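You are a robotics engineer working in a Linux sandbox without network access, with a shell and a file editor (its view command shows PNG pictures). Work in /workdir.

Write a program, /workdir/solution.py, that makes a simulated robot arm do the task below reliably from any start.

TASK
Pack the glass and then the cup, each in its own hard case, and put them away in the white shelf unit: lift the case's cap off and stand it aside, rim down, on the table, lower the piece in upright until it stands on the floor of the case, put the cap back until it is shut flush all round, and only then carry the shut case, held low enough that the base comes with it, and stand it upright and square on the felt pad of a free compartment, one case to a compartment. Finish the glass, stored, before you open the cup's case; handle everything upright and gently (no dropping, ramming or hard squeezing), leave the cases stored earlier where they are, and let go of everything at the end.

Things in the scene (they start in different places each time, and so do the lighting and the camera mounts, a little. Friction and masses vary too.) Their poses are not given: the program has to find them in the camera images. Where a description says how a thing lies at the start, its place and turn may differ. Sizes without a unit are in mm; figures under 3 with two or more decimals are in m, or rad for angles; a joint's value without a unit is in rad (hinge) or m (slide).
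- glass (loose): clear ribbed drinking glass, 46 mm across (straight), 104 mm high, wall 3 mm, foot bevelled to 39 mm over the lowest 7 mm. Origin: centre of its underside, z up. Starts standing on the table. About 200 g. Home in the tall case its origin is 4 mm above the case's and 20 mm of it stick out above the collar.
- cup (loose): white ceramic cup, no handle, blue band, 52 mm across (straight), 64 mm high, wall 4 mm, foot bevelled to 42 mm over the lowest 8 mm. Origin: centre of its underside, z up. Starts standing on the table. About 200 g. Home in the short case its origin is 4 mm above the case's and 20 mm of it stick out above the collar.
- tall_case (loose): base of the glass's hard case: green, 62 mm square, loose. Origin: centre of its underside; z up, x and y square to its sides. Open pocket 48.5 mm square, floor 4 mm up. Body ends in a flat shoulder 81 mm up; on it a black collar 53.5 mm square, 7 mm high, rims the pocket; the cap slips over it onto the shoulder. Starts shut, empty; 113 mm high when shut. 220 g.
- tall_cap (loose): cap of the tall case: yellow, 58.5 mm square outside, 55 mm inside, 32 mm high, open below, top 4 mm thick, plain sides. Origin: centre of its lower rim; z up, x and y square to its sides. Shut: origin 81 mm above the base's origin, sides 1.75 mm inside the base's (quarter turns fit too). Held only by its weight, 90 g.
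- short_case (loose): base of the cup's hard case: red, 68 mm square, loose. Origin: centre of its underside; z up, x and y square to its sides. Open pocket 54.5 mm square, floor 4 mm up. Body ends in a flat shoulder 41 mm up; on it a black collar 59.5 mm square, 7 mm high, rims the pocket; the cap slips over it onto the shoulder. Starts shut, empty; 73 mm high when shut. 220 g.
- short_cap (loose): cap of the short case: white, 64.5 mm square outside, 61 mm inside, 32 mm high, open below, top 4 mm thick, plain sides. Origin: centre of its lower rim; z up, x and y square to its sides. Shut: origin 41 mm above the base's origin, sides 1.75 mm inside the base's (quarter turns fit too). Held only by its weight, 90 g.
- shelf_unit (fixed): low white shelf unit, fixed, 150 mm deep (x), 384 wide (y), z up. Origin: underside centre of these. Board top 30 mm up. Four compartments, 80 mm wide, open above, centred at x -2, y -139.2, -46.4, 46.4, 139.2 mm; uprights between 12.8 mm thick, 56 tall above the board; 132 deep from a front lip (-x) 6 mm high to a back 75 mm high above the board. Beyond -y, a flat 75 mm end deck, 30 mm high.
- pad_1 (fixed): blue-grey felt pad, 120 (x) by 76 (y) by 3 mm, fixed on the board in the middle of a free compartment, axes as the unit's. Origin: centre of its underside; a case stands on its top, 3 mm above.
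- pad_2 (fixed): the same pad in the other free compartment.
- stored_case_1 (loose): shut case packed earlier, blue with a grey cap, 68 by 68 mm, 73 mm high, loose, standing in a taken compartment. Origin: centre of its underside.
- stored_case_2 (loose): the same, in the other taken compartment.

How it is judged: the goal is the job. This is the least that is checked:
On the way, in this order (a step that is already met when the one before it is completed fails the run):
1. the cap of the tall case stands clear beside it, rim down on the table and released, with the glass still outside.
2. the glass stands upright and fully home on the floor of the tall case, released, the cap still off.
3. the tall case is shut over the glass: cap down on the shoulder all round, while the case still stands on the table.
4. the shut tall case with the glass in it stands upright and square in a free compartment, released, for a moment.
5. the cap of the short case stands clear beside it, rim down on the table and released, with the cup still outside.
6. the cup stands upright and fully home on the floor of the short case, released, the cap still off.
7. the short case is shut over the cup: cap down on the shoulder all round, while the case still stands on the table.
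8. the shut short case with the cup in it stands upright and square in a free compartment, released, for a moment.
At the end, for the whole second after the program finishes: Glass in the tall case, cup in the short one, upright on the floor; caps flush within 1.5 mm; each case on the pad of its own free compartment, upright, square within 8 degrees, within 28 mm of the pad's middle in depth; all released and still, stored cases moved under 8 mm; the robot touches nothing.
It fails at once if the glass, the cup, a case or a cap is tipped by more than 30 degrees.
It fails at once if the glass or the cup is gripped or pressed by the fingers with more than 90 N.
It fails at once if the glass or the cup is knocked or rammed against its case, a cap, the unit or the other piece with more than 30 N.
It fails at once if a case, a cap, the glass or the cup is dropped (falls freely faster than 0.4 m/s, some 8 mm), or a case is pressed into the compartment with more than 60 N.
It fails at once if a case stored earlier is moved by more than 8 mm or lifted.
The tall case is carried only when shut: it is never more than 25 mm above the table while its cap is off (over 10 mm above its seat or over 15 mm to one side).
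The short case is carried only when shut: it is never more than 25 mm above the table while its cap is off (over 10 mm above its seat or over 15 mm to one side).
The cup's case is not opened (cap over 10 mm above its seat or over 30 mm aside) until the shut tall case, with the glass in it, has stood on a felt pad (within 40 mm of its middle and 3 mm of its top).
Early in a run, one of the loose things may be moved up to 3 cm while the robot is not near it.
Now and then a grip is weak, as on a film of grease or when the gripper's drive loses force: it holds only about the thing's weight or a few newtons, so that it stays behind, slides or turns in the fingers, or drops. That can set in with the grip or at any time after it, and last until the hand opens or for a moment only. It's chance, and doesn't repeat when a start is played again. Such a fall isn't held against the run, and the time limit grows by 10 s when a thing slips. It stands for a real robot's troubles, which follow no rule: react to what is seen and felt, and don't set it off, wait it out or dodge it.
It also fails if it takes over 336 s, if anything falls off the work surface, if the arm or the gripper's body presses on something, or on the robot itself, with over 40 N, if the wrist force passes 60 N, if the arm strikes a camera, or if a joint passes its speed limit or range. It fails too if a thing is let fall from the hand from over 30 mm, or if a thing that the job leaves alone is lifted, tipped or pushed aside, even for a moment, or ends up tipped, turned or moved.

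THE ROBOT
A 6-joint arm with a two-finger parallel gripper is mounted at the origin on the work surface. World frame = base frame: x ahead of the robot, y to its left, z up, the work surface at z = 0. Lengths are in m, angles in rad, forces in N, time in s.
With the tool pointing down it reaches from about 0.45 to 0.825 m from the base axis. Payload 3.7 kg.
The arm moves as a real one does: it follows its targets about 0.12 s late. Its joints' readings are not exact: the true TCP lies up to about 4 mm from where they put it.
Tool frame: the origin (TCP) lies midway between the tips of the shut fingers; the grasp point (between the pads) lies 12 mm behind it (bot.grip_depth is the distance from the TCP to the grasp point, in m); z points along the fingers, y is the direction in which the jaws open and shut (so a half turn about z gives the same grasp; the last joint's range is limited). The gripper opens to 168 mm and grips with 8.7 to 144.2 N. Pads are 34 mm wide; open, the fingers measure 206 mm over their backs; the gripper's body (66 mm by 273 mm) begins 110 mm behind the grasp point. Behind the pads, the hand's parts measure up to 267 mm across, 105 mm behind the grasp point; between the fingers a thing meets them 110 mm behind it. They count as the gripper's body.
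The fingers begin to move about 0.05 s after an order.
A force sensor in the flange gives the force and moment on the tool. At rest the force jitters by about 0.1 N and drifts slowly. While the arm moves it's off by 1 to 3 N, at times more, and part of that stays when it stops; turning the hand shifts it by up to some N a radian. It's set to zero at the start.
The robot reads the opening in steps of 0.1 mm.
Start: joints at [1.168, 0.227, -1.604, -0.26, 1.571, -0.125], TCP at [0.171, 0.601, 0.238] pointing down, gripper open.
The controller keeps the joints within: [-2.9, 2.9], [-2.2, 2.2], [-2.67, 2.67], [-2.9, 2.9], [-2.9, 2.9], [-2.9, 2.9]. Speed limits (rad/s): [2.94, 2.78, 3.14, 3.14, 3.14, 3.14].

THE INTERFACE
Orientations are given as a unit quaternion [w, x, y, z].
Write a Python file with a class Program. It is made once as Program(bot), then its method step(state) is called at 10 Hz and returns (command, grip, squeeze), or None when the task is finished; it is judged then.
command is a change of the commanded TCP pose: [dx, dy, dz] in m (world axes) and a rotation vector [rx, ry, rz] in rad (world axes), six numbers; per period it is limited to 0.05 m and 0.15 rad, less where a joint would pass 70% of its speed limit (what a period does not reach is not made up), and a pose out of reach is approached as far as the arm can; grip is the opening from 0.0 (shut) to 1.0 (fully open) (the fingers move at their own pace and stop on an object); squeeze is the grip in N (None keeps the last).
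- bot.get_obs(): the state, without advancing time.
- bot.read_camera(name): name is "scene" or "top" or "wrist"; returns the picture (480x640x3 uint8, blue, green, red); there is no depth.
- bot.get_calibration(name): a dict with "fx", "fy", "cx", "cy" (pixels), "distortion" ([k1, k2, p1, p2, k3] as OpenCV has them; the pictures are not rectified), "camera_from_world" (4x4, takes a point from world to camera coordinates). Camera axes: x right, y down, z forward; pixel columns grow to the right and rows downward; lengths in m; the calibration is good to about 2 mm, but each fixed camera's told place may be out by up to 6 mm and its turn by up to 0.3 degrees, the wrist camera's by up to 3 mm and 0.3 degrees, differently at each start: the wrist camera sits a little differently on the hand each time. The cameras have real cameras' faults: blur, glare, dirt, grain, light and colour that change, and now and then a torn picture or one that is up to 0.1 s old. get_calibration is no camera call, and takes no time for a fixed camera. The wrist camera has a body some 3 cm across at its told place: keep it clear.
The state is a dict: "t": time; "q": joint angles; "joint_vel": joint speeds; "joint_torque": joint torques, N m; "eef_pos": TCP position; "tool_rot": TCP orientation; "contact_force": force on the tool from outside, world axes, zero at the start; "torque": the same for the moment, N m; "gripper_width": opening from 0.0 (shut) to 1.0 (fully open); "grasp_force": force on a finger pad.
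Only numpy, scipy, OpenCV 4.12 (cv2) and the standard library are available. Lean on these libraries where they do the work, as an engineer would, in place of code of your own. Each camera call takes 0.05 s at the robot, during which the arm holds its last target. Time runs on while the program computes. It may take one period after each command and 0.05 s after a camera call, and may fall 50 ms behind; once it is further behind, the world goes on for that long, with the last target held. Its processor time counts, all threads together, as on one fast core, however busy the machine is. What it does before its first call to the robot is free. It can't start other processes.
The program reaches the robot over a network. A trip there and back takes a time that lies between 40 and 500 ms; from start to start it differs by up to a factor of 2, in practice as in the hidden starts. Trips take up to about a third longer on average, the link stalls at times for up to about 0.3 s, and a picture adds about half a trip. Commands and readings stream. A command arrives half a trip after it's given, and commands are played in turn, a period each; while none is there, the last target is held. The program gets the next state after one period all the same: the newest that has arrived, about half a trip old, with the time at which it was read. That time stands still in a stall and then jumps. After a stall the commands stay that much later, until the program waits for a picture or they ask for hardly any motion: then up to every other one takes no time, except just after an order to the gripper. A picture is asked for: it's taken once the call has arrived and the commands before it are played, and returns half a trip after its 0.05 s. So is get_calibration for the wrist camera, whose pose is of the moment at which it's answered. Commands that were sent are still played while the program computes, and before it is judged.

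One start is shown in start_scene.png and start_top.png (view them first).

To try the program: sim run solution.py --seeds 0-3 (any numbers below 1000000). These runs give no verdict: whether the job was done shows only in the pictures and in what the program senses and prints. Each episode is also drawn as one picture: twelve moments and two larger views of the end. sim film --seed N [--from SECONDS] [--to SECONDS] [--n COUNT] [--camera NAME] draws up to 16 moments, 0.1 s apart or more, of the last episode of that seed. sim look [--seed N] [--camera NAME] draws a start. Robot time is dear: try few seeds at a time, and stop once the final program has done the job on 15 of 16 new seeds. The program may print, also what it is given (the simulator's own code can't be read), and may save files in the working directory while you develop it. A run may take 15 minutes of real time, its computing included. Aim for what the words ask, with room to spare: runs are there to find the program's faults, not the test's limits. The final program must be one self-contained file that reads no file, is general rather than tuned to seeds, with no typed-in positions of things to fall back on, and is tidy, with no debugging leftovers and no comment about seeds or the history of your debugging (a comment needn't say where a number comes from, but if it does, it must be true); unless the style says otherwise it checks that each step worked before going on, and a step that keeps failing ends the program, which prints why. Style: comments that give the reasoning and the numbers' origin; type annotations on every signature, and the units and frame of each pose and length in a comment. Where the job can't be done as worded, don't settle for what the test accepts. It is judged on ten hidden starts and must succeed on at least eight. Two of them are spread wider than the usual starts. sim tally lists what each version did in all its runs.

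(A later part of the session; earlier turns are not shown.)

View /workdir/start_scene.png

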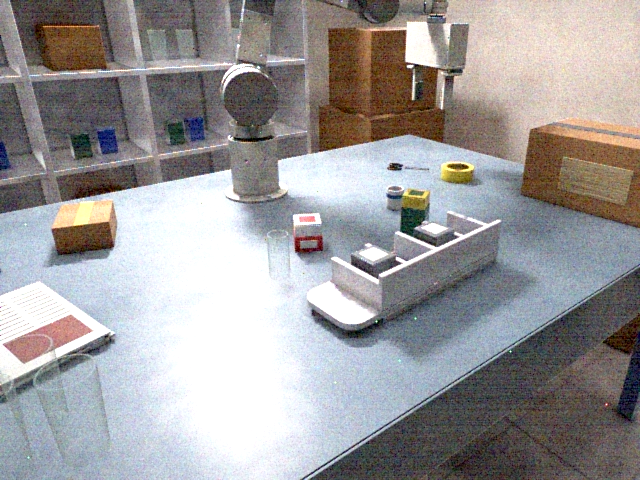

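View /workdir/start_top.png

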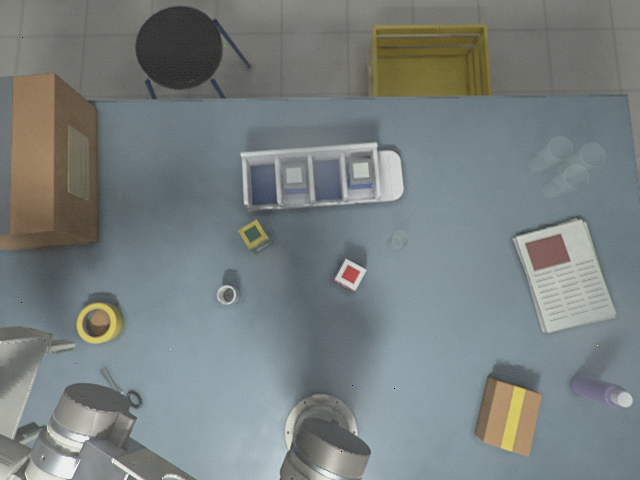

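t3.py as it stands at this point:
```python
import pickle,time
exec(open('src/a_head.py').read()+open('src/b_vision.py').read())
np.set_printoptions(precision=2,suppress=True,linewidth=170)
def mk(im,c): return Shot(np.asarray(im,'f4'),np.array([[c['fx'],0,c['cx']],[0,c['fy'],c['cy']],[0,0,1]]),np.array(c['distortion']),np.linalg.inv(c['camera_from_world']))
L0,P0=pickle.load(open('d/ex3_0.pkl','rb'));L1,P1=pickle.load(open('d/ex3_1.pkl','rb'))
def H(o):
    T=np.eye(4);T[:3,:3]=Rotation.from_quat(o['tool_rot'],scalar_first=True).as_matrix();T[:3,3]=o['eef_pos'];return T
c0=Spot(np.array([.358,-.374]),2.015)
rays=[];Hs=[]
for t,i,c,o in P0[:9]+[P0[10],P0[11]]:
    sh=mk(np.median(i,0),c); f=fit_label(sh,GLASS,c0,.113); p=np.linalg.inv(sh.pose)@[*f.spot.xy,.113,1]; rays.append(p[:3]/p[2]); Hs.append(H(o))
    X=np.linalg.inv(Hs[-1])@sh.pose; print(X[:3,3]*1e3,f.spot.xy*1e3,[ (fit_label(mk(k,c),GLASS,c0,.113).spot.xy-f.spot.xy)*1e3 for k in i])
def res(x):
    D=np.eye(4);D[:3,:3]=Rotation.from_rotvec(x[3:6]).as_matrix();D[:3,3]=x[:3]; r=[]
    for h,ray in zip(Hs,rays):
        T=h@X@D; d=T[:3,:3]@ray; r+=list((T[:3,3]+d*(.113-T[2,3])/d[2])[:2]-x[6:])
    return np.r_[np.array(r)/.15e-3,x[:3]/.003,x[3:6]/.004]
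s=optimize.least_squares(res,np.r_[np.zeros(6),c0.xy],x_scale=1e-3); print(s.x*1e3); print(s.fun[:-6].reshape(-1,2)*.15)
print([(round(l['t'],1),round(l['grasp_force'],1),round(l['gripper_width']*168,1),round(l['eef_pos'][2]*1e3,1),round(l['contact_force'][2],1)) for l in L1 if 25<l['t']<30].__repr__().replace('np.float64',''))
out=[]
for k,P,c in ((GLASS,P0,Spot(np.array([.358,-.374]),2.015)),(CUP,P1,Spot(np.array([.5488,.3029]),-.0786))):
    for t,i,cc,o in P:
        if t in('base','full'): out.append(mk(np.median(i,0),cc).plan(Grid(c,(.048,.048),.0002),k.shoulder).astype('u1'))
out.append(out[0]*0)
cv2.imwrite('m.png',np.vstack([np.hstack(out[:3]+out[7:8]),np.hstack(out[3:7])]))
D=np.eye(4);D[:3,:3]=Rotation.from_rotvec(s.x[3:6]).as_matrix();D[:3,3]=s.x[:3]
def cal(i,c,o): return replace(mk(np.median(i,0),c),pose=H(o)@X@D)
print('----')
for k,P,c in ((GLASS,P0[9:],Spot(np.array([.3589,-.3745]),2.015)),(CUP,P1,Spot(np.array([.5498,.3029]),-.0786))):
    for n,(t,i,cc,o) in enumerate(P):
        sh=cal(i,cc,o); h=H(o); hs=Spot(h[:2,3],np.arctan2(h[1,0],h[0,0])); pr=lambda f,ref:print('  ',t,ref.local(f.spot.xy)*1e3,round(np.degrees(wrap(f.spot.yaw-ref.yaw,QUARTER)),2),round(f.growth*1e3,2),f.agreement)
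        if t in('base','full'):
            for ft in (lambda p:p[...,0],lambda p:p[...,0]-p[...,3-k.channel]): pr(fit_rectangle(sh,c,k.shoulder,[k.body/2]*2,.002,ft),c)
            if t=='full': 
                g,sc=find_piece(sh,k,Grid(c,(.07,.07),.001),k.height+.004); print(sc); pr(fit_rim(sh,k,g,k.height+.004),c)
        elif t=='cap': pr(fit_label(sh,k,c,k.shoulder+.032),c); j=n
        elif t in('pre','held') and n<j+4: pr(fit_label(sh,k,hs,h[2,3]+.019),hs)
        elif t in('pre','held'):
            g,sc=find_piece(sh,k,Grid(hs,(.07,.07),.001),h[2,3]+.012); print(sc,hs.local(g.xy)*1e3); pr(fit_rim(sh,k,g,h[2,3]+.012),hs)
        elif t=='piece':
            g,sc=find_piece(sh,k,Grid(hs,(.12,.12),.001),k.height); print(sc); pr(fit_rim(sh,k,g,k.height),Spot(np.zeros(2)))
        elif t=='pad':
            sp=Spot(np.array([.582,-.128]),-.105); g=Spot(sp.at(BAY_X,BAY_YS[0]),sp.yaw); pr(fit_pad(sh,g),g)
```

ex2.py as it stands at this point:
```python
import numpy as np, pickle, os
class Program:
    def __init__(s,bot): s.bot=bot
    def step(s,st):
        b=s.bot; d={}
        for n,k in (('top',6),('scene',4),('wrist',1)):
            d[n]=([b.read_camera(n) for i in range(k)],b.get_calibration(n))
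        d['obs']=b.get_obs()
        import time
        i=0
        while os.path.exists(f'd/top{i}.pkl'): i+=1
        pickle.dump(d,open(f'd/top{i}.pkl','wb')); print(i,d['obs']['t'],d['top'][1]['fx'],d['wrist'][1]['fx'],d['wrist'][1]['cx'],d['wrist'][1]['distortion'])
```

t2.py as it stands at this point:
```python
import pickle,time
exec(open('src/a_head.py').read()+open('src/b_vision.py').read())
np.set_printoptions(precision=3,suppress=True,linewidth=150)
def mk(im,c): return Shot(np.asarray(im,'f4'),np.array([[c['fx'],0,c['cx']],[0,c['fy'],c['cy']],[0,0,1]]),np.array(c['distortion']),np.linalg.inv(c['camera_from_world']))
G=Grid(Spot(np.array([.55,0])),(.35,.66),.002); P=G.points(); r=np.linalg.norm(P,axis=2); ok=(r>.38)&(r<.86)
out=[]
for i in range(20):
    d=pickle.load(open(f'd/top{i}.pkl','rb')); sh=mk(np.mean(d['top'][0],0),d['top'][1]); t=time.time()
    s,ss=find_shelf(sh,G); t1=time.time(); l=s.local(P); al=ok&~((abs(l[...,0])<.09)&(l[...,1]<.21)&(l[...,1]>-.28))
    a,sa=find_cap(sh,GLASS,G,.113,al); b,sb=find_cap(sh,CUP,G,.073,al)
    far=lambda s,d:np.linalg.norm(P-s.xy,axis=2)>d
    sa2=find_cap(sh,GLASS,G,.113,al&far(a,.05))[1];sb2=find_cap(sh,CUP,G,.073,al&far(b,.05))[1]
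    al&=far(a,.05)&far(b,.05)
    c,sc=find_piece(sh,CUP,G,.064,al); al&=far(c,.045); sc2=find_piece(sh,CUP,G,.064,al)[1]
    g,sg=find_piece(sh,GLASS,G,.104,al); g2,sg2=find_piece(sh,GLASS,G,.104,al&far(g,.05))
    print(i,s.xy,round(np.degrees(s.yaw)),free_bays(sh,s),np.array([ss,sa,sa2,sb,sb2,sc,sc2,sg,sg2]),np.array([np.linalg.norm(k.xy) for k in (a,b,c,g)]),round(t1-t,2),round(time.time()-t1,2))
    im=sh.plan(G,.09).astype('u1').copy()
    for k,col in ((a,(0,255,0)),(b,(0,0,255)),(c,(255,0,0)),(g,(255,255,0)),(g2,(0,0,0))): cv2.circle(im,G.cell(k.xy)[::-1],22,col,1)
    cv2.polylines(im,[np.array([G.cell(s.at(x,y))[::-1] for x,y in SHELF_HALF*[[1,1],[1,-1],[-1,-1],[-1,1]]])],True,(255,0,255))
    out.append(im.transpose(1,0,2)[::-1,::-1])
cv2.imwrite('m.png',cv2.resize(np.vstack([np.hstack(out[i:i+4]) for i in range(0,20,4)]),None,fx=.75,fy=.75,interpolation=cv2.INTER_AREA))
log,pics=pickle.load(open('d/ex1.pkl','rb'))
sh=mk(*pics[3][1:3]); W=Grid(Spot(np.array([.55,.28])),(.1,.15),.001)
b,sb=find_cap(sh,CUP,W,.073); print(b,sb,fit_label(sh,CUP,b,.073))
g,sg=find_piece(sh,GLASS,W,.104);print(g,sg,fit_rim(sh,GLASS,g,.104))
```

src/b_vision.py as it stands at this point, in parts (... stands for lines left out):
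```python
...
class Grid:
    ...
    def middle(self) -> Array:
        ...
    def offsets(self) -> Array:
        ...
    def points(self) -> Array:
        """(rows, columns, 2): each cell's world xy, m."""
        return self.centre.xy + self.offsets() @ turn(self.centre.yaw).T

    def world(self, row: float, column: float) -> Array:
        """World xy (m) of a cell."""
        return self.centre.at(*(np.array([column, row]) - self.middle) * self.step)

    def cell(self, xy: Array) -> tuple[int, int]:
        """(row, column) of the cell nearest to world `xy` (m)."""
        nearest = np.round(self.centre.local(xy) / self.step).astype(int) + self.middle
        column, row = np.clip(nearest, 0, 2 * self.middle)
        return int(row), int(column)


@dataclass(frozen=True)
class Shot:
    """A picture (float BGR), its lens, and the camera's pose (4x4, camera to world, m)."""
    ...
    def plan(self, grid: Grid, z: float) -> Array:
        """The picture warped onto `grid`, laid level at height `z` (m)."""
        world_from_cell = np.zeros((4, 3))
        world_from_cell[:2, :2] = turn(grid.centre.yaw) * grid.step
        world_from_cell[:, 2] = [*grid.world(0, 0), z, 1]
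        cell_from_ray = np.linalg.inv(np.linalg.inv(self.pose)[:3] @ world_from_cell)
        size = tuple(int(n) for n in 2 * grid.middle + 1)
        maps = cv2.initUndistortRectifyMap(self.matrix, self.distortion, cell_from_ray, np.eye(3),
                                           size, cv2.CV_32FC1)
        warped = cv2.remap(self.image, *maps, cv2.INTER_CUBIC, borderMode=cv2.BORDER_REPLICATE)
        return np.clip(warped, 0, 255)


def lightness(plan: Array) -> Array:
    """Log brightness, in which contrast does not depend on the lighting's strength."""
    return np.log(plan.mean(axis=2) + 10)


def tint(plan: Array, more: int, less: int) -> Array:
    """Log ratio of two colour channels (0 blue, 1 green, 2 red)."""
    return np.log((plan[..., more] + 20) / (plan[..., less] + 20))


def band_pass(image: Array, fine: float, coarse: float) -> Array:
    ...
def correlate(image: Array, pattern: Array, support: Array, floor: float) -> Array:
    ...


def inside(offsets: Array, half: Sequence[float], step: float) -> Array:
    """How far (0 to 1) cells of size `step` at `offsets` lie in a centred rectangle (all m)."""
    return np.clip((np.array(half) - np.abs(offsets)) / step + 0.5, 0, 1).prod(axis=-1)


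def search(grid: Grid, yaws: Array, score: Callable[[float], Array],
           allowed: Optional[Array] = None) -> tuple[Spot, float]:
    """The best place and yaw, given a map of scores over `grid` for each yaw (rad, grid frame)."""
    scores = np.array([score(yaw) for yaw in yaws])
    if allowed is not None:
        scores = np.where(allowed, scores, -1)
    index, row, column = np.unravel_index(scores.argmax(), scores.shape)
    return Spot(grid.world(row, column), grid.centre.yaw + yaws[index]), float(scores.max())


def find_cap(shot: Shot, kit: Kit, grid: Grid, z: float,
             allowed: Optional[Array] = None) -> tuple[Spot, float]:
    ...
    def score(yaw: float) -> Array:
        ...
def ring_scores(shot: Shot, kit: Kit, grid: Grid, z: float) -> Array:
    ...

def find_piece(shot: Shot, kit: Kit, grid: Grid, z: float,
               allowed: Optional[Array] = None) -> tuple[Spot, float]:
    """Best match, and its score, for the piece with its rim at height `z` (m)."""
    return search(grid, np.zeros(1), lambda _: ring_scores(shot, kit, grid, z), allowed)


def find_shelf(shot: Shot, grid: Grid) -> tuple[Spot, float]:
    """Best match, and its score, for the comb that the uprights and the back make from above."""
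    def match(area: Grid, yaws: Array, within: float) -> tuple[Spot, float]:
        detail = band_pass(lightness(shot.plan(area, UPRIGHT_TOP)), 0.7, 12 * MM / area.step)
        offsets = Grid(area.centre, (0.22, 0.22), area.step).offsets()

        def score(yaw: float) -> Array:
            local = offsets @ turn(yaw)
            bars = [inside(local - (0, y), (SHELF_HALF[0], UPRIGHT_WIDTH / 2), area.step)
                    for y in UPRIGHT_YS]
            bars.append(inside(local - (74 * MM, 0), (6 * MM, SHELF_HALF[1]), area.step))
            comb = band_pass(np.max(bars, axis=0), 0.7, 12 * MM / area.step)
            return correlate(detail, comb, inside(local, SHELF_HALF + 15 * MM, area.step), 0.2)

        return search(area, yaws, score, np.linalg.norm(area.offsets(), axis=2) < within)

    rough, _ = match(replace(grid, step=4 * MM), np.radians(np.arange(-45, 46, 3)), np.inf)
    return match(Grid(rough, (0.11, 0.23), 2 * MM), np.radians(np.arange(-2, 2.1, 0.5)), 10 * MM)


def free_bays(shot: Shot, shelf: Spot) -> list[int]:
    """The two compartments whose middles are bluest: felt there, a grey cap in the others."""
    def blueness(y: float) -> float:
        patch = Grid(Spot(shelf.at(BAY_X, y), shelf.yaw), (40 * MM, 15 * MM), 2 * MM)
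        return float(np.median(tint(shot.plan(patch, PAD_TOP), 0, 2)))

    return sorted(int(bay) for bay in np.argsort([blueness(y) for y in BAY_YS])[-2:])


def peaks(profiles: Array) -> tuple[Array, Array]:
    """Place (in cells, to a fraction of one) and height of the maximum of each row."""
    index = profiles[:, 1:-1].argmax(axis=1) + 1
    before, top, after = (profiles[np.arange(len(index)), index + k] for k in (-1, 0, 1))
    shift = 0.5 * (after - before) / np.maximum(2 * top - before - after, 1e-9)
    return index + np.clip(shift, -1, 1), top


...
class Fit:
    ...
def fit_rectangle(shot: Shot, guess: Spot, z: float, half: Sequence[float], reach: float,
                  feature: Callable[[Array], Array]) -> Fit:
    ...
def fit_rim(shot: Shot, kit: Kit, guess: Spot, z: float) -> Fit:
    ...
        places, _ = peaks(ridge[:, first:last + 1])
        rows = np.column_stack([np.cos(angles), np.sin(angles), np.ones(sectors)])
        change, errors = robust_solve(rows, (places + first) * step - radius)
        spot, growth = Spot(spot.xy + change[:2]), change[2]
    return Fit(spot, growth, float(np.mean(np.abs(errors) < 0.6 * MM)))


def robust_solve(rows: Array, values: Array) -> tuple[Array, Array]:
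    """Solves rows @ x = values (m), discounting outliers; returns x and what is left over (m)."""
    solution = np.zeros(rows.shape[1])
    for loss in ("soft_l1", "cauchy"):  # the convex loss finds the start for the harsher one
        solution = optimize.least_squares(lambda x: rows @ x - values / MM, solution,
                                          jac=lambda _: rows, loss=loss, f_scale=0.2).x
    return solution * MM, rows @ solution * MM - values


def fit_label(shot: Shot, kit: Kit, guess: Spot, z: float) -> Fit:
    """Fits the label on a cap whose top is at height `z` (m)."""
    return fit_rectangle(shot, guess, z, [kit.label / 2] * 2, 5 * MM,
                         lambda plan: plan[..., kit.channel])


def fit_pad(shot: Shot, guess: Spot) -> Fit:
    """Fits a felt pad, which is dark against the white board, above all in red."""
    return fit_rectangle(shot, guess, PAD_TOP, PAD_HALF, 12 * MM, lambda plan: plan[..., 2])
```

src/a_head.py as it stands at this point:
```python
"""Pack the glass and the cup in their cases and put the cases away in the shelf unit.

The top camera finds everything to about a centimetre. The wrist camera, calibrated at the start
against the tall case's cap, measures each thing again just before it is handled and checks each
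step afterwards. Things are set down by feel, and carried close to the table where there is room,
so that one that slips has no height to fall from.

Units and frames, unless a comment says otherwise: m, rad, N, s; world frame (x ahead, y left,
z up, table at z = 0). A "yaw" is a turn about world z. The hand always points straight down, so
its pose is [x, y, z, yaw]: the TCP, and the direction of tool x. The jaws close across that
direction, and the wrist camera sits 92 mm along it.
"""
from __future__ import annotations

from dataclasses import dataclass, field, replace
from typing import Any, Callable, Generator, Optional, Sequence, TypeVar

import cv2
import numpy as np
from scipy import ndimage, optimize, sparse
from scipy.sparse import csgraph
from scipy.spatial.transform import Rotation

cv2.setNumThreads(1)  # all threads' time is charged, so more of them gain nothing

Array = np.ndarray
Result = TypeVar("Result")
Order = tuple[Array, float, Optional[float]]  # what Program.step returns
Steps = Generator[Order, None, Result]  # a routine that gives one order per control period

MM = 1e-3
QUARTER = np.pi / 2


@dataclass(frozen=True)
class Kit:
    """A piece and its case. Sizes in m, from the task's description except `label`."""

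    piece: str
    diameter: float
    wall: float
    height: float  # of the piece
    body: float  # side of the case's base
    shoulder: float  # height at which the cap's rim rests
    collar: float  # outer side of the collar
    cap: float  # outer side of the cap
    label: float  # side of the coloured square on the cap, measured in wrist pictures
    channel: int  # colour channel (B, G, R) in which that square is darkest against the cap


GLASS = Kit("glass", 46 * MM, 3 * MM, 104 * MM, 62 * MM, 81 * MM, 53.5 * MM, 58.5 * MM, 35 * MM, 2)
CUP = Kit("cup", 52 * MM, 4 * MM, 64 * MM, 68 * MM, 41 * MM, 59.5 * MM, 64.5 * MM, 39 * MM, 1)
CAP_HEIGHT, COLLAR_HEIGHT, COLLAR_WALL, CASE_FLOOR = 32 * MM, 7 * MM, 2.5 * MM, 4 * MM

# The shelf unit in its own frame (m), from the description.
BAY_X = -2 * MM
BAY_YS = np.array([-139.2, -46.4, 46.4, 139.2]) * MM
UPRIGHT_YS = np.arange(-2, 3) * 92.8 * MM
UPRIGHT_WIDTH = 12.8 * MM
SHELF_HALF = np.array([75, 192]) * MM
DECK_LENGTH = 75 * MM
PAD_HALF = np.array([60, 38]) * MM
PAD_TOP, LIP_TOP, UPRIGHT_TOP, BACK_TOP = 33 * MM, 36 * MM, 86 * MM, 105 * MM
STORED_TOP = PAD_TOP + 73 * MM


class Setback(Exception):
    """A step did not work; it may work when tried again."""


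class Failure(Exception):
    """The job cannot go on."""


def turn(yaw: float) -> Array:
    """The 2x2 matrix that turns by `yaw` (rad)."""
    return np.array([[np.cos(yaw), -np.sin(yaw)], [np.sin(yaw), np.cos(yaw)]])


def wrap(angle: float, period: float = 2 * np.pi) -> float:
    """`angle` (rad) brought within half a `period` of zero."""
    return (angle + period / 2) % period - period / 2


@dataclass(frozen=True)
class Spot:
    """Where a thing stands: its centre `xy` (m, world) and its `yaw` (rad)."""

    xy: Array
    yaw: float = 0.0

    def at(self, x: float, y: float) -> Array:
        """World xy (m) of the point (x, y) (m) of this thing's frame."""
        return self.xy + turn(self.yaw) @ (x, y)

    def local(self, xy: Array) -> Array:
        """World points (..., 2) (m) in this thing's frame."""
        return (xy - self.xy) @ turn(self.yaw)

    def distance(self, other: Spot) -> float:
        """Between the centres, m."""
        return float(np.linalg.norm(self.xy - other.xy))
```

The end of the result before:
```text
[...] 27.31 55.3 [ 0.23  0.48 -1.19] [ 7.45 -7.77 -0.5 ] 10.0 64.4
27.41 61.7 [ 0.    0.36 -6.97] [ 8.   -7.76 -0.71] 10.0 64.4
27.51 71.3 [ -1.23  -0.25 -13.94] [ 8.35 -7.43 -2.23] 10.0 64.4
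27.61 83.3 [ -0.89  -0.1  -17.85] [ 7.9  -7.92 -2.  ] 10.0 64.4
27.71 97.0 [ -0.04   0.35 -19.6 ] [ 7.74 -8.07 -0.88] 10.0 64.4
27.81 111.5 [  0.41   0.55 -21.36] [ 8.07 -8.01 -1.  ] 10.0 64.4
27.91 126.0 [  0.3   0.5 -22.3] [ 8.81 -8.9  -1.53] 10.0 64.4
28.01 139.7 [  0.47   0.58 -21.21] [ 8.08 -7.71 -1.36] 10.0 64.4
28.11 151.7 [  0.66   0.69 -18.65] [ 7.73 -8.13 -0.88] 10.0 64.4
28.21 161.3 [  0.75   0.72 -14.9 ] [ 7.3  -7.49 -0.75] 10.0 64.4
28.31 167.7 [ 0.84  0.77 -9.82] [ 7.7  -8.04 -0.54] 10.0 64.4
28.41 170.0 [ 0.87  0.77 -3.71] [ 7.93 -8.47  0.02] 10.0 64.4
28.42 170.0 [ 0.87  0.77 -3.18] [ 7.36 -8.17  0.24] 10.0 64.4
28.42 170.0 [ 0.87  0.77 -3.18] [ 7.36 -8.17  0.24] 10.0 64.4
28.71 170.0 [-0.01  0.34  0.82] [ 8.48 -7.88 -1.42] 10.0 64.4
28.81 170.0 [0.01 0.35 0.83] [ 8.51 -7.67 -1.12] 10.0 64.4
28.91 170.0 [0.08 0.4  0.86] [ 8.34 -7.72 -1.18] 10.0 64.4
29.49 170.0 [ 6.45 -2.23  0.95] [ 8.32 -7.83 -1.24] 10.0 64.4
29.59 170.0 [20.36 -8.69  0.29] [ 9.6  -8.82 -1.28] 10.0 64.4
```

```bash
cd /workdir; cat > t4.py <<'E'
exec(open('t3.py').read().split("print('----')")[0].replace('print(','(lambda *a:0)('))
def ring2(shot,kit,grid,z,floor):
    plan=np.log(shot.plan(grid,z)+20); sg=max(.5*MM/grid.step,.6)
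    plan=cv2.GaussianBlur(plan,(0,0),sg); gy,gx=np.gradient(plan,grid.step/MM,axis=(0,1))
    xx,yy,xy=(gx*gx).mean(2),(gy*gy).mean(2),(gx*gy).mean(2)
    en=cv2.GaussianBlur(xx+yy,(0,0),3*sg)+floor**2
    o=Grid(grid.centre,(kit.diameter*.6,)*2,grid.step).offsets(); r=np.linalg.norm(o,axis=2); a=2*np.arctan2(o[...,1],o[...,0])
    w=sum(np.exp(-.5*((r-e)/(sg*grid.step))**2) for e in (kit.diameter/2-.2*MM,kit.diameter/2-kit.wall-.2*MM)); w/=w.sum()
    return cv2.filter2D((xx-yy)/en,-1,w*np.cos(a))+cv2.filter2D(2*xy/en,-1,w*np.sin(a))
def best(sh,k,g,z,ref,fl=.006):
    s=ring2(sh,k,g,z,fl); r,c=np.unravel_index(s.argmax(),s.shape); (cc,),_=peaks(s[r][None]); (rr,),_=peaks(s[:,c][None]); p=g.world(rr,cc)
    s2=s[np.linalg.norm(g.points()-p,axis=2)>.002].max(); s3=s[np.linalg.norm(g.points()-p,axis=2)>.01].max()
    print('  ',k.piece,t,ref.local(p)*1e3,np.array([s.max(),s2,s3]))
for k,P,c in ((GLASS,P0[9:],Spot(np.array([.3589,-.3745]),2.015)),(CUP,P1,Spot(np.array([.5498,.3029]),-.0786))):
    for n,(t,i,cc,o) in enumerate(P):
        sh=cal(i,cc,o); h=H(o); hs=Spot(h[:2,3],np.arctan2(h[1,0],h[0,0])); pr=lambda f,ref:print('  ',t,ref.local(f.spot.xy)*1e3,round(np.degrees(wrap(f.spot.yaw-ref.yaw,QUARTER)),2),round(f.growth*1e3,2),f.agreement)
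        if t in('base','full'):
            if np.linalg.norm(hs.xy-c.xy)>.05:
                for ft in (lambda p:p[...,0],lambda p:p[...,0]-p[...,3-k.channel],lambda p:p[...,0]+p[...,k.channel]-p[...,3-k.channel],lambda p:p[...,0]-.5*p[...,3-k.channel]): pr(fit_rectangle(sh,c,k.shoulder,[k.body/2]*2,.004,ft),c)
            if t=='full': best(sh,k,Grid(c,(.07,.07),.0005),k.height+.004,c)
        elif t=='cap': j=n
        elif t in('pre','held') and n<j+4: pass
        elif t in('pre','held'): best(sh,k,Grid(hs,(.05,.05),.0005),h[2,3]+.012,hs)
        elif t=='piece': best(sh,k,Grid(hs,(.12,.12),.0005),k.height,Spot(np.zeros(2)))
        elif t=='pad':
            sp=Spot(np.array([.582,-.128]),-.105); g=Spot(sp.at(BAY_X,BAY_YS[0]),sp.yaw)
            for ft in (lambda p:p[...,2],lambda p:tint(p,2,0),lambda p:p[...,2]-p[...,0]): pr(fit_rectangle(sh,g,PAD_TOP,PAD_HALF,.012,ft),g)
            a=sh.plan(Grid(g,(.09,.07),.00025),PAD_TOP); cv2.imwrite('m.png',np.hstack([a,cv2.cvtColor(128+100*tint(a,2,0),cv2.COLOR_GRAY2BGR)]))
G=Grid(Spot(np.array([.55,0])),(.3,.55),.0015)
for i in range(20):
    d=pickle.load(open(f'd/top{i}.pkl','rb')); sh=mk(np.mean(d['top'][0],0),d['top'][1]); P=G.points(); r=np.linalg.norm(P,axis=2); ok=(r>.38)&(r<.86)
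    s,ss=find_shelf(sh,G); l=s.local(P); al=ok&~((abs(l[...,0])<.09)&(l[...,1]<.21)&(l[...,1]>-.28)); far=lambda s,d:np.linalg.norm(P-s.xy,axis=2)>d
    a,sa=find_cap(sh,GLASS,replace(G,step=.003),.113); b,sb=find_cap(sh,CUP,replace(G,step=.003),.073); al&=far(a,.05)&far(b,.05)
    f=lambda k,fl,al:search(G,[0],lambda _:ring2(sh,k,G,k.height,fl),al)
    c,sc=f(CUP,.03,al); c0,_=find_piece(sh,CUP,G,.064,al); al&=far(c,.045); sc2=f(CUP,.03,al)[1]
    g,sg=f(GLASS,.002,al); g0,_=find_piece(sh,GLASS,G,.104,al); sg2=f(GLASS,.002,al&far(g,.05))[1]
    print(i,np.array([sc,sc2,c.distance(c0)*1e3,sg,sg2,g.distance(g0)*1e3]))
E
python3 t4.py
```

View /workdir/m.png

```text
   pad [-3.66 -2.46] -0.78 1.99 0.75
   pad [-5.93 -3.13] -0.69 -0.55 0.875
   pad [-6.25 -3.14] -0.6 -0.65 0.75
   base [-0.69 -1.96] 0.08 -2.63 0.75
   base [2.15 0.32] 0.2 -0.55 1.0
   base [0.72 0.92] 0.09 -1.22 0.75
   base [0.76 0.89] 0.09 -1.25 0.75
   glass piece [391.61 229.92] [1.25 0.87 0.33]
   glass piece [391.79 229.68] [1.3  0.86 0.26]
   glass pre [ 0.72 -0.  ] [1.35 0.85 0.35]
   glass held [0.76 0.21] [1.05 0.71 0.39]
   glass held [0.78 0.24] [1.09 0.72 0.34]
   glass held [0.66 0.06] [0.81 0.55 0.45]
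   glass full [0.86 0.21] [1.02 0.63 0.42]
   base [-1.03  0.34] 0.09 -0.52 0.96875
   base [-1.2   0.32] 0.01 -0.39 1.0
   base [-1.06  0.35] 0.08 -0.47 1.0
   base [-1.09  0.35] 0.07 -0.48 1.0
   cup piece [431.61 -63.18] [1.52 0.76 0.52]
   cup piece [431.58 -63.02] [1.58 0.74 0.72]
   cup pre [ 0.93 -0.23] [1.27 0.67 0.63]
   cup held [0.97 0.24] [1.15 0.67 0.62]
   cup held [0.95 0.15] [1.16 0.66 0.41]
   cup held [0.93 0.21] [1.2  0.65 0.64]
   cup full [0.46 0.82] [1.39 0.68 0.65]
   full [-0.83  0.46] 0.09 -0.46 1.0
   full [-1.    0.42] 0.01 -0.33 1.0
   full [-0.87  0.46] 0.06 -0.39 1.0
   full [-0.9   0.45] 0.05 -0.41 1.0
   cup full [0.48 0.83] [1.05 0.75 0.5 ]
0 [0.91 0.21 1.5  1.12 0.54 0.  ]
1 [0.64 0.27 0.   1.04 0.57 3.35]
2 [0.95 0.26 0.   0.96 0.54 4.24]
3 [0.99 0.24 0.   1.01 0.44 3.  ]
4 [ 0.57  0.27  6.    0.96  0.42 25.68]
5 [0.94 0.25 1.5  0.85 0.4  1.5 ]
6 [ 0.89  0.21  1.5   0.79  0.38 21.21]
7 [1.01 0.28 1.5  1.   0.63 3.  ]
8 [0.93 0.25 4.24 0.89 0.53 2.12]
9 [0.78 0.32 1.5  0.62 0.51 3.35]
10 [0.74 0.26 1.5  1.05 0.45 1.5 ]
11 [0.72 0.24 3.35 0.9  0.52 4.24]
12 [0.96 0.41 0.   0.77 0.68 2.12]
13 [  0.99   0.23   1.5    0.46   0.44 551.11]
14 [0.97 0.31 0.   1.07 0.62 6.18]
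15 [1.   0.24 0.   0.96 0.41 3.35]
16 [0.92 0.31 0.   0.73 0.53 0.  ]
17 [0.97 0.37 1.5  1.05 0.7  5.41]
18 [0.81 0.22 1.5  0.8  0.5  3.  ]
19 [0.94 0.23 0.   0.95 0.45 4.74]
[ WARN:0@2.199] global loadsave.cpp:1063 imwrite_ Unsupported depth image for selected encoder is fallbacked to CV_8U.
```

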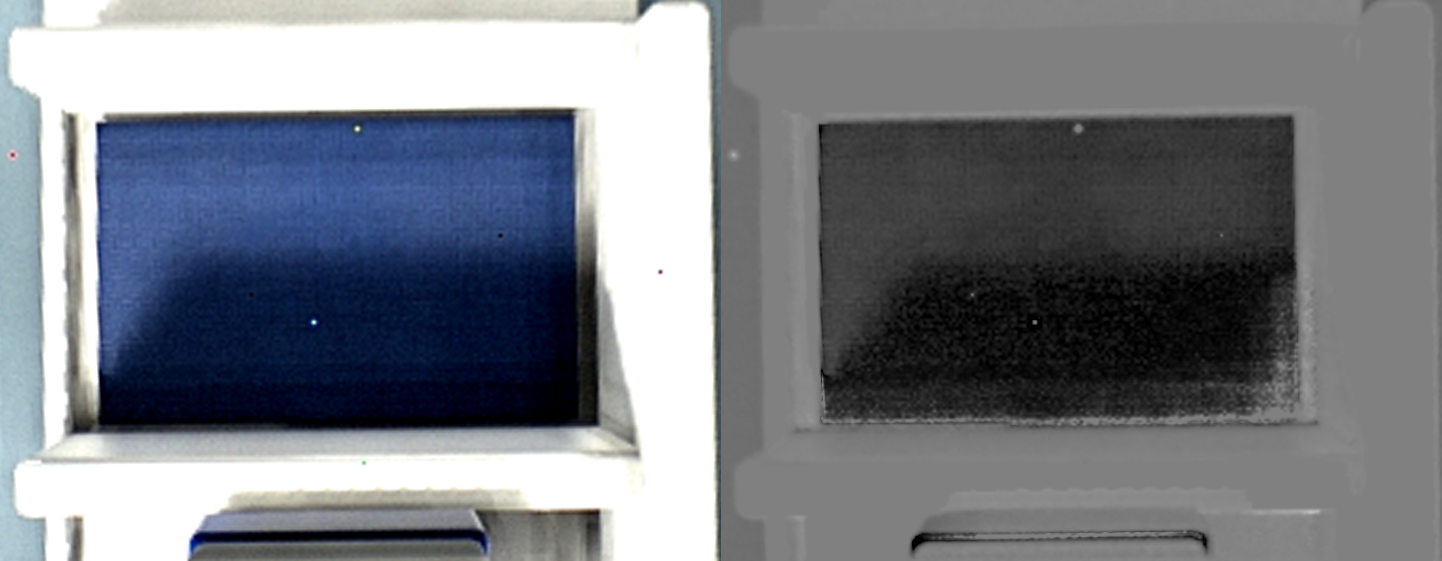

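```bash
cd /workdir; python3 - <<'E'
import re
s=open('src/b_vision.py').read()
a=s.index('def search('); b=s.index('def find_shelf(')
s=s[:a]+'''def peaks(profiles: Array) -> Array:
    """Where each row has its maximum, in cells, to a fraction of one."""
    index = profiles[:, 1:-1].argmax(axis=1) + 1
    before, top, after = (profiles[np.arange(len(index)), index + k] for k in (-1, 0, 1))
    shift = 0.5 * (after - before) / np.maximum(2 * top - before - after, 1e-9)
    return index + np.clip(shift, -1, 1)


def search(grid: Grid, yaws: Array, score: Callable[[float], Array], allowed: Array) -> Match:
    """The best `allowed` cell and yaw (rad, grid frame), given a map of scores for each yaw."""
    scores = np.where(allowed, np.array([score(yaw) for yaw in yaws]), -1)
    scores = np.pad(scores, ((0, 0), (1, 1), (1, 1)), constant_values=-1)
    index, row, column = np.unravel_index(scores.argmax(), scores.shape)
    row, column = peaks(scores[index, None, :, column])[0], peaks(scores[index, None, row])[0]
    spot = Spot(grid.world(row - 1, column - 1), grid.centre.yaw + yaws[index])
    return Match(spot, float(scores.max()))


def find_cap(shot: Shot, kit: Kit, grid: Grid, z: float, allowed: Array) -> Match:
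    """The best match for a cap whose top is at height `z` (m).

    Both the colour and the brightness of the label and its light border have to match: the
    clutter has yellow and red things too.
    """
    plan = shot.plan(grid, z)
    colour = tint(plan, BLUE, RED) if kit is GLASS else tint(plan, RED, GREEN)  # high on the label
    shade = -np.log(plan[..., kit.dark] + 10)
    offsets = Grid(grid.centre, (0.7 * kit.cap,) * 2, grid.step).offsets()

    def score(yaw: float) -> Array:
        local = offsets @ turn(yaw)
        label = inside(local, [kit.label / 2] * 2, grid.step)
        top = inside(local, [kit.cap / 2 - 2 * MM] * 2, grid.step)
        return np.minimum(correlate(colour, label, top, 0.04), correlate(shade, label, top, 0.04))

    return search(grid, np.radians(np.arange(-40, 50, 10)), score, allowed)


def find_base(shot: Shot, kit: Kit, grid: Grid, z: float, allowed: Array) -> Match:
    """The best match for an open base, by its coloured shoulder at height `z` (m)."""
    colour = tint(shot.plan(grid, z), kit.colour, BLUE)
    offsets = Grid(grid.centre, (0.8 * kit.body,) * 2, grid.step).offsets()

    def score(yaw: float) -> Array:
        local = offsets @ turn(yaw)
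        collar, body, surround = (inside(local, [side / 2] * 2, grid.step) for side in
                                  (kit.collar + 2 * MM, kit.body, kit.body + 8 * MM))
        return correlate(colour, body, surround - collar, 0.04)

    return search(grid, np.radians(np.arange(-44, 46, 4)), score, allowed)


def find_piece(shot: Shot, kit: Kit, grid: Grid, z: float, allowed: Array,
               floor: float = 0.006) -> Match:
    """The best match for the piece's rim at height `z` (m); about 1 for a true rim.

    Clear glass is lighter than a dull table and darker than a shining one, so only the
    direction of edges counts, not their sign or strength: how well they run along the rim's two
    circles. Edges much weaker than `floor` (change in log brightness per mm) are left out.
    """
    blur = max(0.5 * MM / grid.step, 0.7)  # cells
    plan = cv2.GaussianBlur(np.log(shot.plan(grid, z) + 20), (0, 0), blur)
    along_y, along_x = np.gradient(plan, grid.step / MM, axis=(0, 1))
    xx, yy, xy = ((a * b).mean(axis=2) for a, b in
                  ((along_x, along_x), (along_y, along_y), (along_x, along_y)))
    energy = cv2.GaussianBlur(xx + yy, (0, 0), 3 * blur) + floor ** 2
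    offsets = Grid(grid.centre, (0.6 * kit.diameter,) * 2, grid.step).offsets()
    radius = np.linalg.norm(offsets, axis=2)
    doubled = 2 * np.arctan2(offsets[..., 1], offsets[..., 0])  # makes opposite directions equal
    circles = sum(np.exp(-0.5 * ((radius - edge) / (blur * grid.step)) ** 2)
                  for edge in (kit.diameter / 2, kit.diameter / 2 - kit.wall))
    circles /= circles.sum()
    scores = (cv2.filter2D((xx - yy) / energy, -1, circles * np.cos(doubled))
              + cv2.filter2D(2 * xy / energy, -1, circles * np.sin(doubled)))
    return search(grid, np.zeros(1), lambda _: scores, allowed)


'''+s[b:s.index('def peaks(',b)]+'''def robust_solve(rows: Array, values: Array) -> tuple[Array, Array]:
    """Solves rows @ x = values (m), discounting outliers; returns x and what is left over (m)."""
    solution = np.zeros(rows.shape[1])
    for loss in ("soft_l1", "cauchy"):  # the convex loss finds the start for the harsher one
        solution = optimize.least_squares(lambda x: rows @ x - values / MM, solution,
                                          jac=lambda _: rows.copy(), loss=loss, f_scale=0.2).x
    return solution * MM, rows @ solution * MM - values


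def fit_rectangle(shot: Shot, guess: Spot, z: float, half: Sequence[float], reach: float,
                  feature: Callable[[Array], Array], sides: Sequence[int] = (0, 1, 2, 3)) -> Match:
    """Fits a level rectangle (half sides `half`, height `z`) whose edges lie within `reach` of
    `guess`'s (all m) and across which `feature` rises outwards. `sides` counts quarter turns
    from its +x side. The score is the share of edge samples that agree with the result.

    The size is left free, up to 1.5 mm a side: blur and overexposure move all edges alike,
    which then does not move the centre.
    """
    step, samples, margin = 0.25 * MM, 8, 8  # under half a pixel; per side; cells for the filter
    spot, growth = guess, 0.0
    for window in (reach, 2 * MM, 1.5 * MM):
        rows, misses = [], []
        for side in sides:
            depth, width = half[side % 2] + growth, 0.8 * half[1 - side % 2]
            facing = Spot(spot.xy, spot.yaw + side * QUARTER)
            strip = Grid(Spot(facing.at(depth, 0), facing.yaw), (window + margin * step, width), step)
            slope = ndimage.gaussian_filter1d(feature(shot.plan(strip, z)), 2.0, order=1)
            bands = np.array_split(np.arange(len(slope)), samples)
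            places = peaks(np.array([slope[band, margin:-margin].mean(axis=0) for band in bands]))
            for band, place in zip(bands, places):
                along = (band.mean() - strip.middle[1]) * step
                rows.append([np.cos(side * QUARTER), np.sin(side * QUARTER), -along, 1])
                misses.append((place + margin - strip.middle[0]) * step)
        change, errors = robust_solve(np.array(rows), np.array(misses))
        spot, growth = Spot(spot.at(*change[:2]), spot.yaw + change[2]), growth + change[3]
    agreement = float(np.mean(np.abs(errors) < 0.5 * MM))
    return Match(spot, agreement if abs(growth) < 1.5 * MM else 0.0)


def fit_label(shot: Shot, kit: Kit, guess: Spot, z: float,
              sides: Sequence[int] = (0, 1, 2, 3)) -> Match:
    """Fits the label on a cap whose top is at height `z` (m)."""
    return fit_rectangle(shot, guess, z, [kit.label / 2] * 2, 6 * MM,
                         lambda plan: plan[..., kit.dark], sides)


def fit_shoulder(shot: Shot, kit: Kit, guess: Spot, z: float) -> Match:
    """Fits an open base's outline, seen from straight above; its shoulder is at `z` (m)."""
    return fit_rectangle(shot, guess, z, [kit.body / 2] * 2, 3 * MM,
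                         lambda plan: plan[..., BLUE] - plan[..., kit.colour])


def fit_pad(shot: Shot, guess: Spot) -> Match:
    """Fits a felt pad by its blueness, which the uprights' shadows do not change."""
    return fit_rectangle(shot, guess, PAD_TOP, PAD_HALF, 16 * MM, lambda plan: tint(plan, RED, BLUE))


'''
s=s.replace('''def lightness(''','''@dataclass(frozen=True)
class Match:
    """Where a search or fit puts a thing, and how well the picture agrees (about 0 to 1)."""

    spot: Spot
    score: float


def lightness(''')
s=s.replace("def find_shelf(shot: Shot, grid: Grid) -> tuple[Spot, float]:\n    \"\"\"Best match, and its score, for","def find_shelf(shot: Shot, grid: Grid) -> Match:\n    \"\"\"The best match for")
s=s.replace("within: float) -> tuple[Spot, float]:","within: float) -> Match:").replace("rough, _ = match(replace(grid, step=4 * MM), np.radians(np.arange(-45, 46, 3)), np.inf)","rough = match(replace(grid, step=4 * MM), np.radians(np.arange(-45, 46, 3)), np.inf).spot")
s=s.replace("PAD_TOP), 0, 2)","PAD_TOP), BLUE, RED)").replace("Log ratio of two colour channels (0 blue, 1 green, 2 red).","Log ratio of two colour channels.")
s=s.replace('''    def cell(self, xy: Array) -> tuple[int, int]:
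        """(row, column) of the cell nearest to world `xy` (m)."""
        nearest = np.round(self.centre.local(xy) / self.step).astype(int) + self.middle
        column, row = np.clip(nearest, 0, 2 * self.middle)
        return int(row), int(column)''','''    def cell(self, xy: Array) -> tuple[Array, Array]:
        """Rows and columns of the cells nearest to world points `xy` (..., 2) (m)."""
        nearest = np.round(self.centre.local(xy) / self.step).astype(int) + self.middle
        nearest = np.clip(nearest, 0, 2 * self.middle)
        return nearest[..., 1], nearest[..., 0]''')
s=s.replace('''        return np.clip(warped, 0, 255)
''','''        return np.clip(warped, 0, 255)

    def slant(self, xy: Array, z: float) -> Array:
        """How far (m, world xy) the line of sight through (`xy`, `z`) moves per m of height."""
        return (xy - self.pose[:2, 3]) / (z - self.pose[2, 3])
''')
open('src/b_vision.py','w').write(s)
s=open('src/a_head.py').read()
s=s.replace("    channel: int  # colour channel (B, G, R) in which that square is darkest against the cap","    colour: int  # the colour channel of the base and of that label\n    dark: int  # the channel in which the label is darkest against the cap")
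s=s.replace("QUARTER = np.pi / 2\n","QUARTER = np.pi / 2\nBLUE, GREEN, RED = range(3)\n")
s=s.replace('''GLASS = Kit("glass", 46 * MM, 3 * MM, 104 * MM, 62 * MM, 81 * MM, 53.5 * MM, 58.5 * MM, 35 * MM, 2)
CUP = Kit("cup", 52 * MM, 4 * MM, 64 * MM, 68 * MM, 41 * MM, 59.5 * MM, 64.5 * MM, 39 * MM, 1)
CAP_HEIGHT, COLLAR_HEIGHT, COLLAR_WALL, CASE_FLOOR = 32 * MM, 7 * MM, 2.5 * MM, 4 * MM''','''GLASS = Kit("glass", "tall", *np.array([46, 3, 104, 62, 81, 53.5, 58.5, 35.4]) * MM, GREEN, RED)
CUP = Kit("cup", "short", *np.array([52, 4, 64, 68, 41, 59.5, 64.5, 39]) * MM, RED, GREEN)
CAP_HEIGHT, COLLAR_HEIGHT, CASE_FLOOR = 32 * MM, 7 * MM, 4 * MM''').replace("    piece: str\n","    piece: str\n    case: str\n")
s=s.replace("PAD_TOP, LIP_TOP, UPRIGHT_TOP, BACK_TOP = 33 * MM, 36 * MM, 86 * MM, 105 * MM","DECK_TOP, PAD_TOP, LIP_TOP, UPRIGHT_TOP, BACK_TOP = np.array([30, 33, 36, 86, 105]) * MM")
s=s.replace('''

class Setback(''','''
# The hand, from the description (m): a finger is (206 - 168) / 2 thick, and the wide parts begin
# 105 mm behind the grasp point, which is 11.5 mm behind the TCP.
FULL_OPENING = 168 * MM
FINGER_THICKNESS, FINGER_WIDTH = 19 * MM, 34 * MM
BODY_HALF, BODY_ABOVE_TCP = np.array([33, 137]) * MM, 116 * MM


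class Setback(''')
s=s.replace('''class Failure(''','''class Slipped(Setback):
    """The grip has gone weak, or the load has moved in it."""


class Dropped(Setback):
    """The load has left the fingers."""


class Failure(''')
s=s.replace("import dataclass, field, replace","import dataclass, replace")
open('src/a_head.py','w').write(s)
E
cat > src/c_scene.py <<'E'
# ---------------------------------------------------------------------------------------------
# The scene: where things are believed to be, and what room that leaves for the hand.
# ---------------------------------------------------------------------------------------------

TABLE = Grid(Spot(np.array([0.55, 0.0])), (0.35, 0.66), 10 * MM)  # spans the arm's reach in front
NEAREST, FARTHEST = 0.41, 0.82  # m from the base axis; the elbow's limit sets in near 0.40
MAX_TWIST = 2.2  # rad between the hand's yaw and its bearing; the last joint ends at 2.9
JAW_PLAY = 6 * MM  # between each open finger and the thing, for errors of about 2 mm


@dataclass(eq=False)
class Thing:
    """A loose thing: a "piece", a "base" or a "cap". Lengths in m."""

    kit: Kit
    part: str
    spot: Spot
    z: float  # height of its underside
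    seen: bool = False  # the wrist camera has measured it since it was last disturbed

    @property
    def name(self) -> str:
        """What the messages call it."""
        return self.kit.piece if self.part == "piece" else f"{self.kit.case} case's {self.part}"

    @property
    def width(self) -> float:
        """Between the fingers, m."""
        return {"piece": self.kit.diameter, "base": self.kit.body, "cap": self.kit.cap}[self.part]

    @property
    def face(self) -> float:
        """From its underside to the face that the cameras measure, m."""
        return {"piece": self.kit.height, "base": self.kit.shoulder, "cap": CAP_HEIGHT}[self.part]

    @property
    def grip(self) -> float:
        """From its underside to the fingertips that hold it, m.

        A piece is held by 16 of the 20 mm that stay above the collar. A cap and a base are held
        by their top 20 mm, so that the fingers touch only the one that is meant.
        """
        return self.face - (16 * MM if self.part == "piece" else 20 * MM)

    def stacked(self, other: Thing) -> bool:
        """Whether it is in, on or under `other`: side by side they are at least 50 mm apart."""
        return self.spot.distance(other.spot) < 40 * MM

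    def block(self) -> Block:
        """The space it takes up."""
        if self.part == "piece":
            return Block(self.spot, (0, 0), self.z + self.face, self.width / 2)
        collar = COLLAR_HEIGHT if self.part == "base" else 0
        return Block(self.spot, (self.width / 2,) * 2, self.z + self.face + collar)


@dataclass(frozen=True)
class Block:
    """An obstacle from the table up to `top`: a rectangle, grown all round by `radius` (all m)."""

    spot: Spot
    half: Sequence[float]
    top: float
    radius: float = 0.0

    def gap(self, xy: Array) -> Array:
        """Distance (m) from its side to world points (..., 2); negative inside."""
        excess = np.abs(self.spot.local(xy)) - self.half
        return (np.linalg.norm(np.maximum(excess, 0), axis=-1)
                + np.minimum(excess.max(axis=-1), 0) - self.radius)


def bearing(xy: Array) -> float:
    """Direction (rad) of world `xy` from the arm's base."""
    return float(np.arctan2(xy[1], xy[0]))


def grasp_yaws(xy: Array, square_to: Optional[float], period: float = QUARTER) -> Array:
    """Hand yaws (rad) within the wrist's range at `xy`: any, or `square_to` plus whole periods."""
    if square_to is None:
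        yaws = bearing(xy) + np.radians(np.arange(-90, 91, 5))
    else:
        yaws = wrap(square_to, period) + period * np.arange(-4, 5)
    return yaws[np.abs(yaws - bearing(xy)) < MAX_TWIST]


class Scene:
    """What is on the table; first filled in from a picture of the top camera."""

    def __init__(self, overview: Shot) -> None:
        shelf = find_shelf(overview, TABLE)
        if shelf.score < 0.25:  # a true match scores 0.4 to 0.5
            raise Failure("the top camera does not show the shelf unit")
        self.shelf = shelf.spot
        self.bays = free_bays(overview, self.shelf)
        self.things: list[Thing] = []
        self.sets: dict[Kit, tuple[Thing, Thing, Thing]] = {}
        caps = {kit: self.add(overview, kit, "cap", kit.shoulder) for kit in (GLASS, CUP)}
        for kit in (CUP, GLASS):  # the faint glass last, when the rest can be left out
            base = Thing(kit, "base", caps[kit].spot, 0.0)
            self.things.append(base)
            self.sets[kit] = (self.add(overview, kit, "piece", 0.0), base, caps[kit])
        self.clutter = self.find_clutter(overview)

    def add(self, overview: Shot, kit: Kit, part: str, z: float) -> Thing:
        """Enters a thing whose underside is at height `z` (m) where it most likely is."""
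        thing = Thing(kit, part, TABLE.centre, z)
        thing.spot = self.spot_from_top(overview, thing, [])
        self.things.append(thing)
        return thing

    def spot_from_top(self, overview: Shot, thing: Thing, ruled_out: Sequence[Spot]) -> Spot:
        """The likeliest place for `thing` on the table, away from the spots `ruled_out`."""
        grid = replace(TABLE, step=(1.5 if thing.part == "piece" else 3) * MM)
        points = grid.points()
        coarse = TABLE.points()
        reach = np.linalg.norm(coarse, axis=2)
        allowed = (reach > NEAREST - 0.04) & (reach < FARTHEST + 0.02)
        others = [other.block() for other in self.things if other is not thing
                  and (other.kit is not thing.kit or thing.part == "piece")]
        tried = [Block(spot, (0, 0), 0, 20 * MM) for spot in ruled_out]
        for block in self.shelf_blocks() + others + tried:
            allowed &= block.gap(coarse) > 15 * MM
        arguments = (overview, thing.kit, grid, thing.z + thing.face, allowed[TABLE.cell(points)])
        if thing.part == "piece":  # only the white cup has strong edges; the glass's are faint
            return find_piece(*arguments, floor=0.03 if thing.kit is CUP else 0.002).spot
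        return (find_cap if thing.part == "cap" else find_base)(*arguments).spot

    def find_clutter(self, overview: Shot) -> Array:
        """For each cell of TABLE, the distance (m) to strong edges of anything not in the job."""
        grid = replace(TABLE, step=TABLE.step / 4)
        plan = np.log(overview.plan(grid, 0.02) + 20)
        edges = np.abs(band_pass(plan, 1.0, 4.0)).max(axis=2) > 0.1
        edges = cv2.dilate(edges.astype(np.uint8), np.ones((4, 4)))[::4, ::4] > 0
        for block in self.shelf_blocks() + [thing.block() for thing in self.things]:
            edges &= block.gap(TABLE.points()) > 70 * MM  # its sides and its shadow are no clutter
        return ndimage.distance_transform_edt(~edges) * TABLE.step

    def bay(self, index: int) -> Spot:
        """The middle of a compartment, with the unit's axes."""
        return Spot(self.shelf.at(BAY_X, BAY_YS[index]), self.shelf.yaw)

    def shelf_blocks(self) -> list[Block]:
        """The unit and the cases stored earlier."""
        def block(x: float, y: float, half: Sequence[float], top: float) -> Block:
            return Block(Spot(self.shelf.at(x, y), self.shelf.yaw), half, top)

        depth, width = SHELF_HALF
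        return [block(0, 0, SHELF_HALF, LIP_TOP),
                block(0, -width - DECK_LENGTH / 2, (depth, DECK_LENGTH / 2), DECK_TOP),
                block(depth - 5 * MM, 0, (6 * MM, width), BACK_TOP),
                *(block(0, y, (depth, UPRIGHT_WIDTH / 2), UPRIGHT_TOP) for y in UPRIGHT_YS),
                *(block(BAY_X, BAY_YS[bay], PAD_HALF, STORED_TOP)
                  for bay in range(4) if bay not in self.bays)]

    def loose_blocks(self, leave_out: Sequence[Thing]) -> list[Block]:
        """The loose things. One that only the top camera has seen may be 1 cm off and may have
        been moved 3 cm since, so it counts as that much larger."""
        seen = [thing.spot for thing in self.things if thing.seen]
        blocks = []
        for thing in self.things:
            if thing not in leave_out:
                sure = any(thing.spot.distance(spot) < 40 * MM for spot in seen)
                block = thing.block()
                blocks.append(replace(block, radius=block.radius + (0 if sure else 40 * MM)))
        return blocks

    def hand_gap(self, hand: Spot, z: float, opening: float, leave_out: Sequence[Thing]) -> float:
        """The least side room (m) of a hand with its TCP at `hand` and height `z` (m)."""
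        fingers = (FINGER_WIDTH / 2, opening / 2 + FINGER_THICKNESS)
        blocks = self.shelf_blocks() + self.loose_blocks(leave_out)
        gap = np.inf
        for half, bottom in ((fingers, z), (BODY_HALF, z + BODY_ABOVE_TCP)):
            local = np.dstack(np.meshgrid(*(np.linspace(-h, h, int(h / (3 * MM))) for h in half)))
            points = hand.xy + local @ turn(hand.yaw).T
            gap = min([gap] + [block.gap(points).min() for block in blocks
                               if block.top + 4 * MM > bottom])
        return float(gap)

    def best_yaw(self, thing: Thing, places: Sequence[tuple[Array, float]], yaws: Array,
                 liked: float) -> tuple[float, float]:
        """Of `yaws` (rad), the one for holding `thing` at all `places` (xy and the height of its
        underside, m), and its side room (m). Room counts up to 15 mm, then nearness to `liked`."""
        def room(yaw: float) -> float:
            return min(self.hand_gap(
                Spot(xy, yaw), z + thing.grip, thing.width + 2 * JAW_PLAY,
                [other for other in self.things if other is thing
                 or np.linalg.norm(other.spot.xy - xy) < 20 * MM]) for xy, z in places)

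        rooms = np.array([room(yaw) for yaw in yaws])
        best = np.argmax(np.minimum(rooms, 15 * MM) - MM * np.abs(yaws - liked))
        return float(yaws[best]), float(rooms[best])

    def free_spot(self, load: Load, near: Array, yaw: float) -> Array:
        """The bare patch of table (world xy, m) nearest to `near` on which to stand `load`."""
        points = TABLE.points()
        reach = np.linalg.norm(points, axis=2)
        free = (reach > 0.45) & (reach < 0.76) & (self.clutter > load.radius + 10 * MM)
        free &= np.abs(yaw - np.arctan2(points[..., 1], points[..., 0])) < MAX_TWIST
        for block in self.shelf_blocks() + self.loose_blocks(load.things):
            free &= block.gap(points) > load.radius + 25 * MM
        for xy in sorted(points[free], key=lambda point: np.linalg.norm(point - near)):
            if self.best_yaw(load.thing, [(xy, 0.0)], np.array([yaw]), yaw)[1] > 15 * MM:
                return xy
        raise Failure(f"there is no free patch of table for the {load.thing.name}")

    def levels(self, load: Load, points: Array, blocks: Sequence[Block]) -> Array:
        """The height (m) at which `load`'s underside can pass over `points`, at any yaw."""
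        levels = np.full(points.shape[:-1], load.low_level)
        for block in blocks:
            # 22 mm is more than it can slide without leaving the fingers.
            near = block.gap(points) < load.radius + 12 * MM
            levels[near] = np.maximum(levels[near], block.top + 22 * MM)
        return levels

    def route(self, load: Load, start: Array, end: Array) -> list[tuple[float, list[Array]]]:
        """A way from `start` to `end` (world xy, m), low and around things where it can be.

        Returns level legs: the height of the load's underside (m) and the corners to pass.
        """
        points = TABLE.points()
        levels = self.levels(load, points, self.shelf_blocks() + self.loose_blocks(load.things))
        near_clutter = self.clutter < load.radius
        levels[near_clutter] = np.maximum(levels[near_clutter], 0.1)  # taken to be that low
        reach = np.linalg.norm(points, axis=2)
        inner = min(NEAREST, np.linalg.norm(start) - TABLE.step, np.linalg.norm(end) - TABLE.step)
        levels[(reach < inner) | (reach > FARTHEST)] = 1.0  # far too dear to be chosen

        # Passing over something costs as much as a detour six times as long, or more.
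        cost = np.where(levels > load.low_level + MM, 6 + 50 * levels, 1).ravel()
        pairs = spatial.cKDTree(points.reshape(-1, 2)).query_pairs(1.5 * TABLE.step,
                                                                   output_type="ndarray")
        lengths = np.linalg.norm(np.diff(points.reshape(-1, 2)[pairs], axis=1)[:, 0], axis=1)
        graph = sparse.csr_matrix((lengths * cost[pairs].mean(axis=1), pairs.T), (cost.size,) * 2)
        first, last = (np.ravel_multi_index(TABLE.cell(xy), levels.shape) for xy in (start, end))
        _, towards_end = csgraph.dijkstra(graph, False, last, return_predecessors=True)
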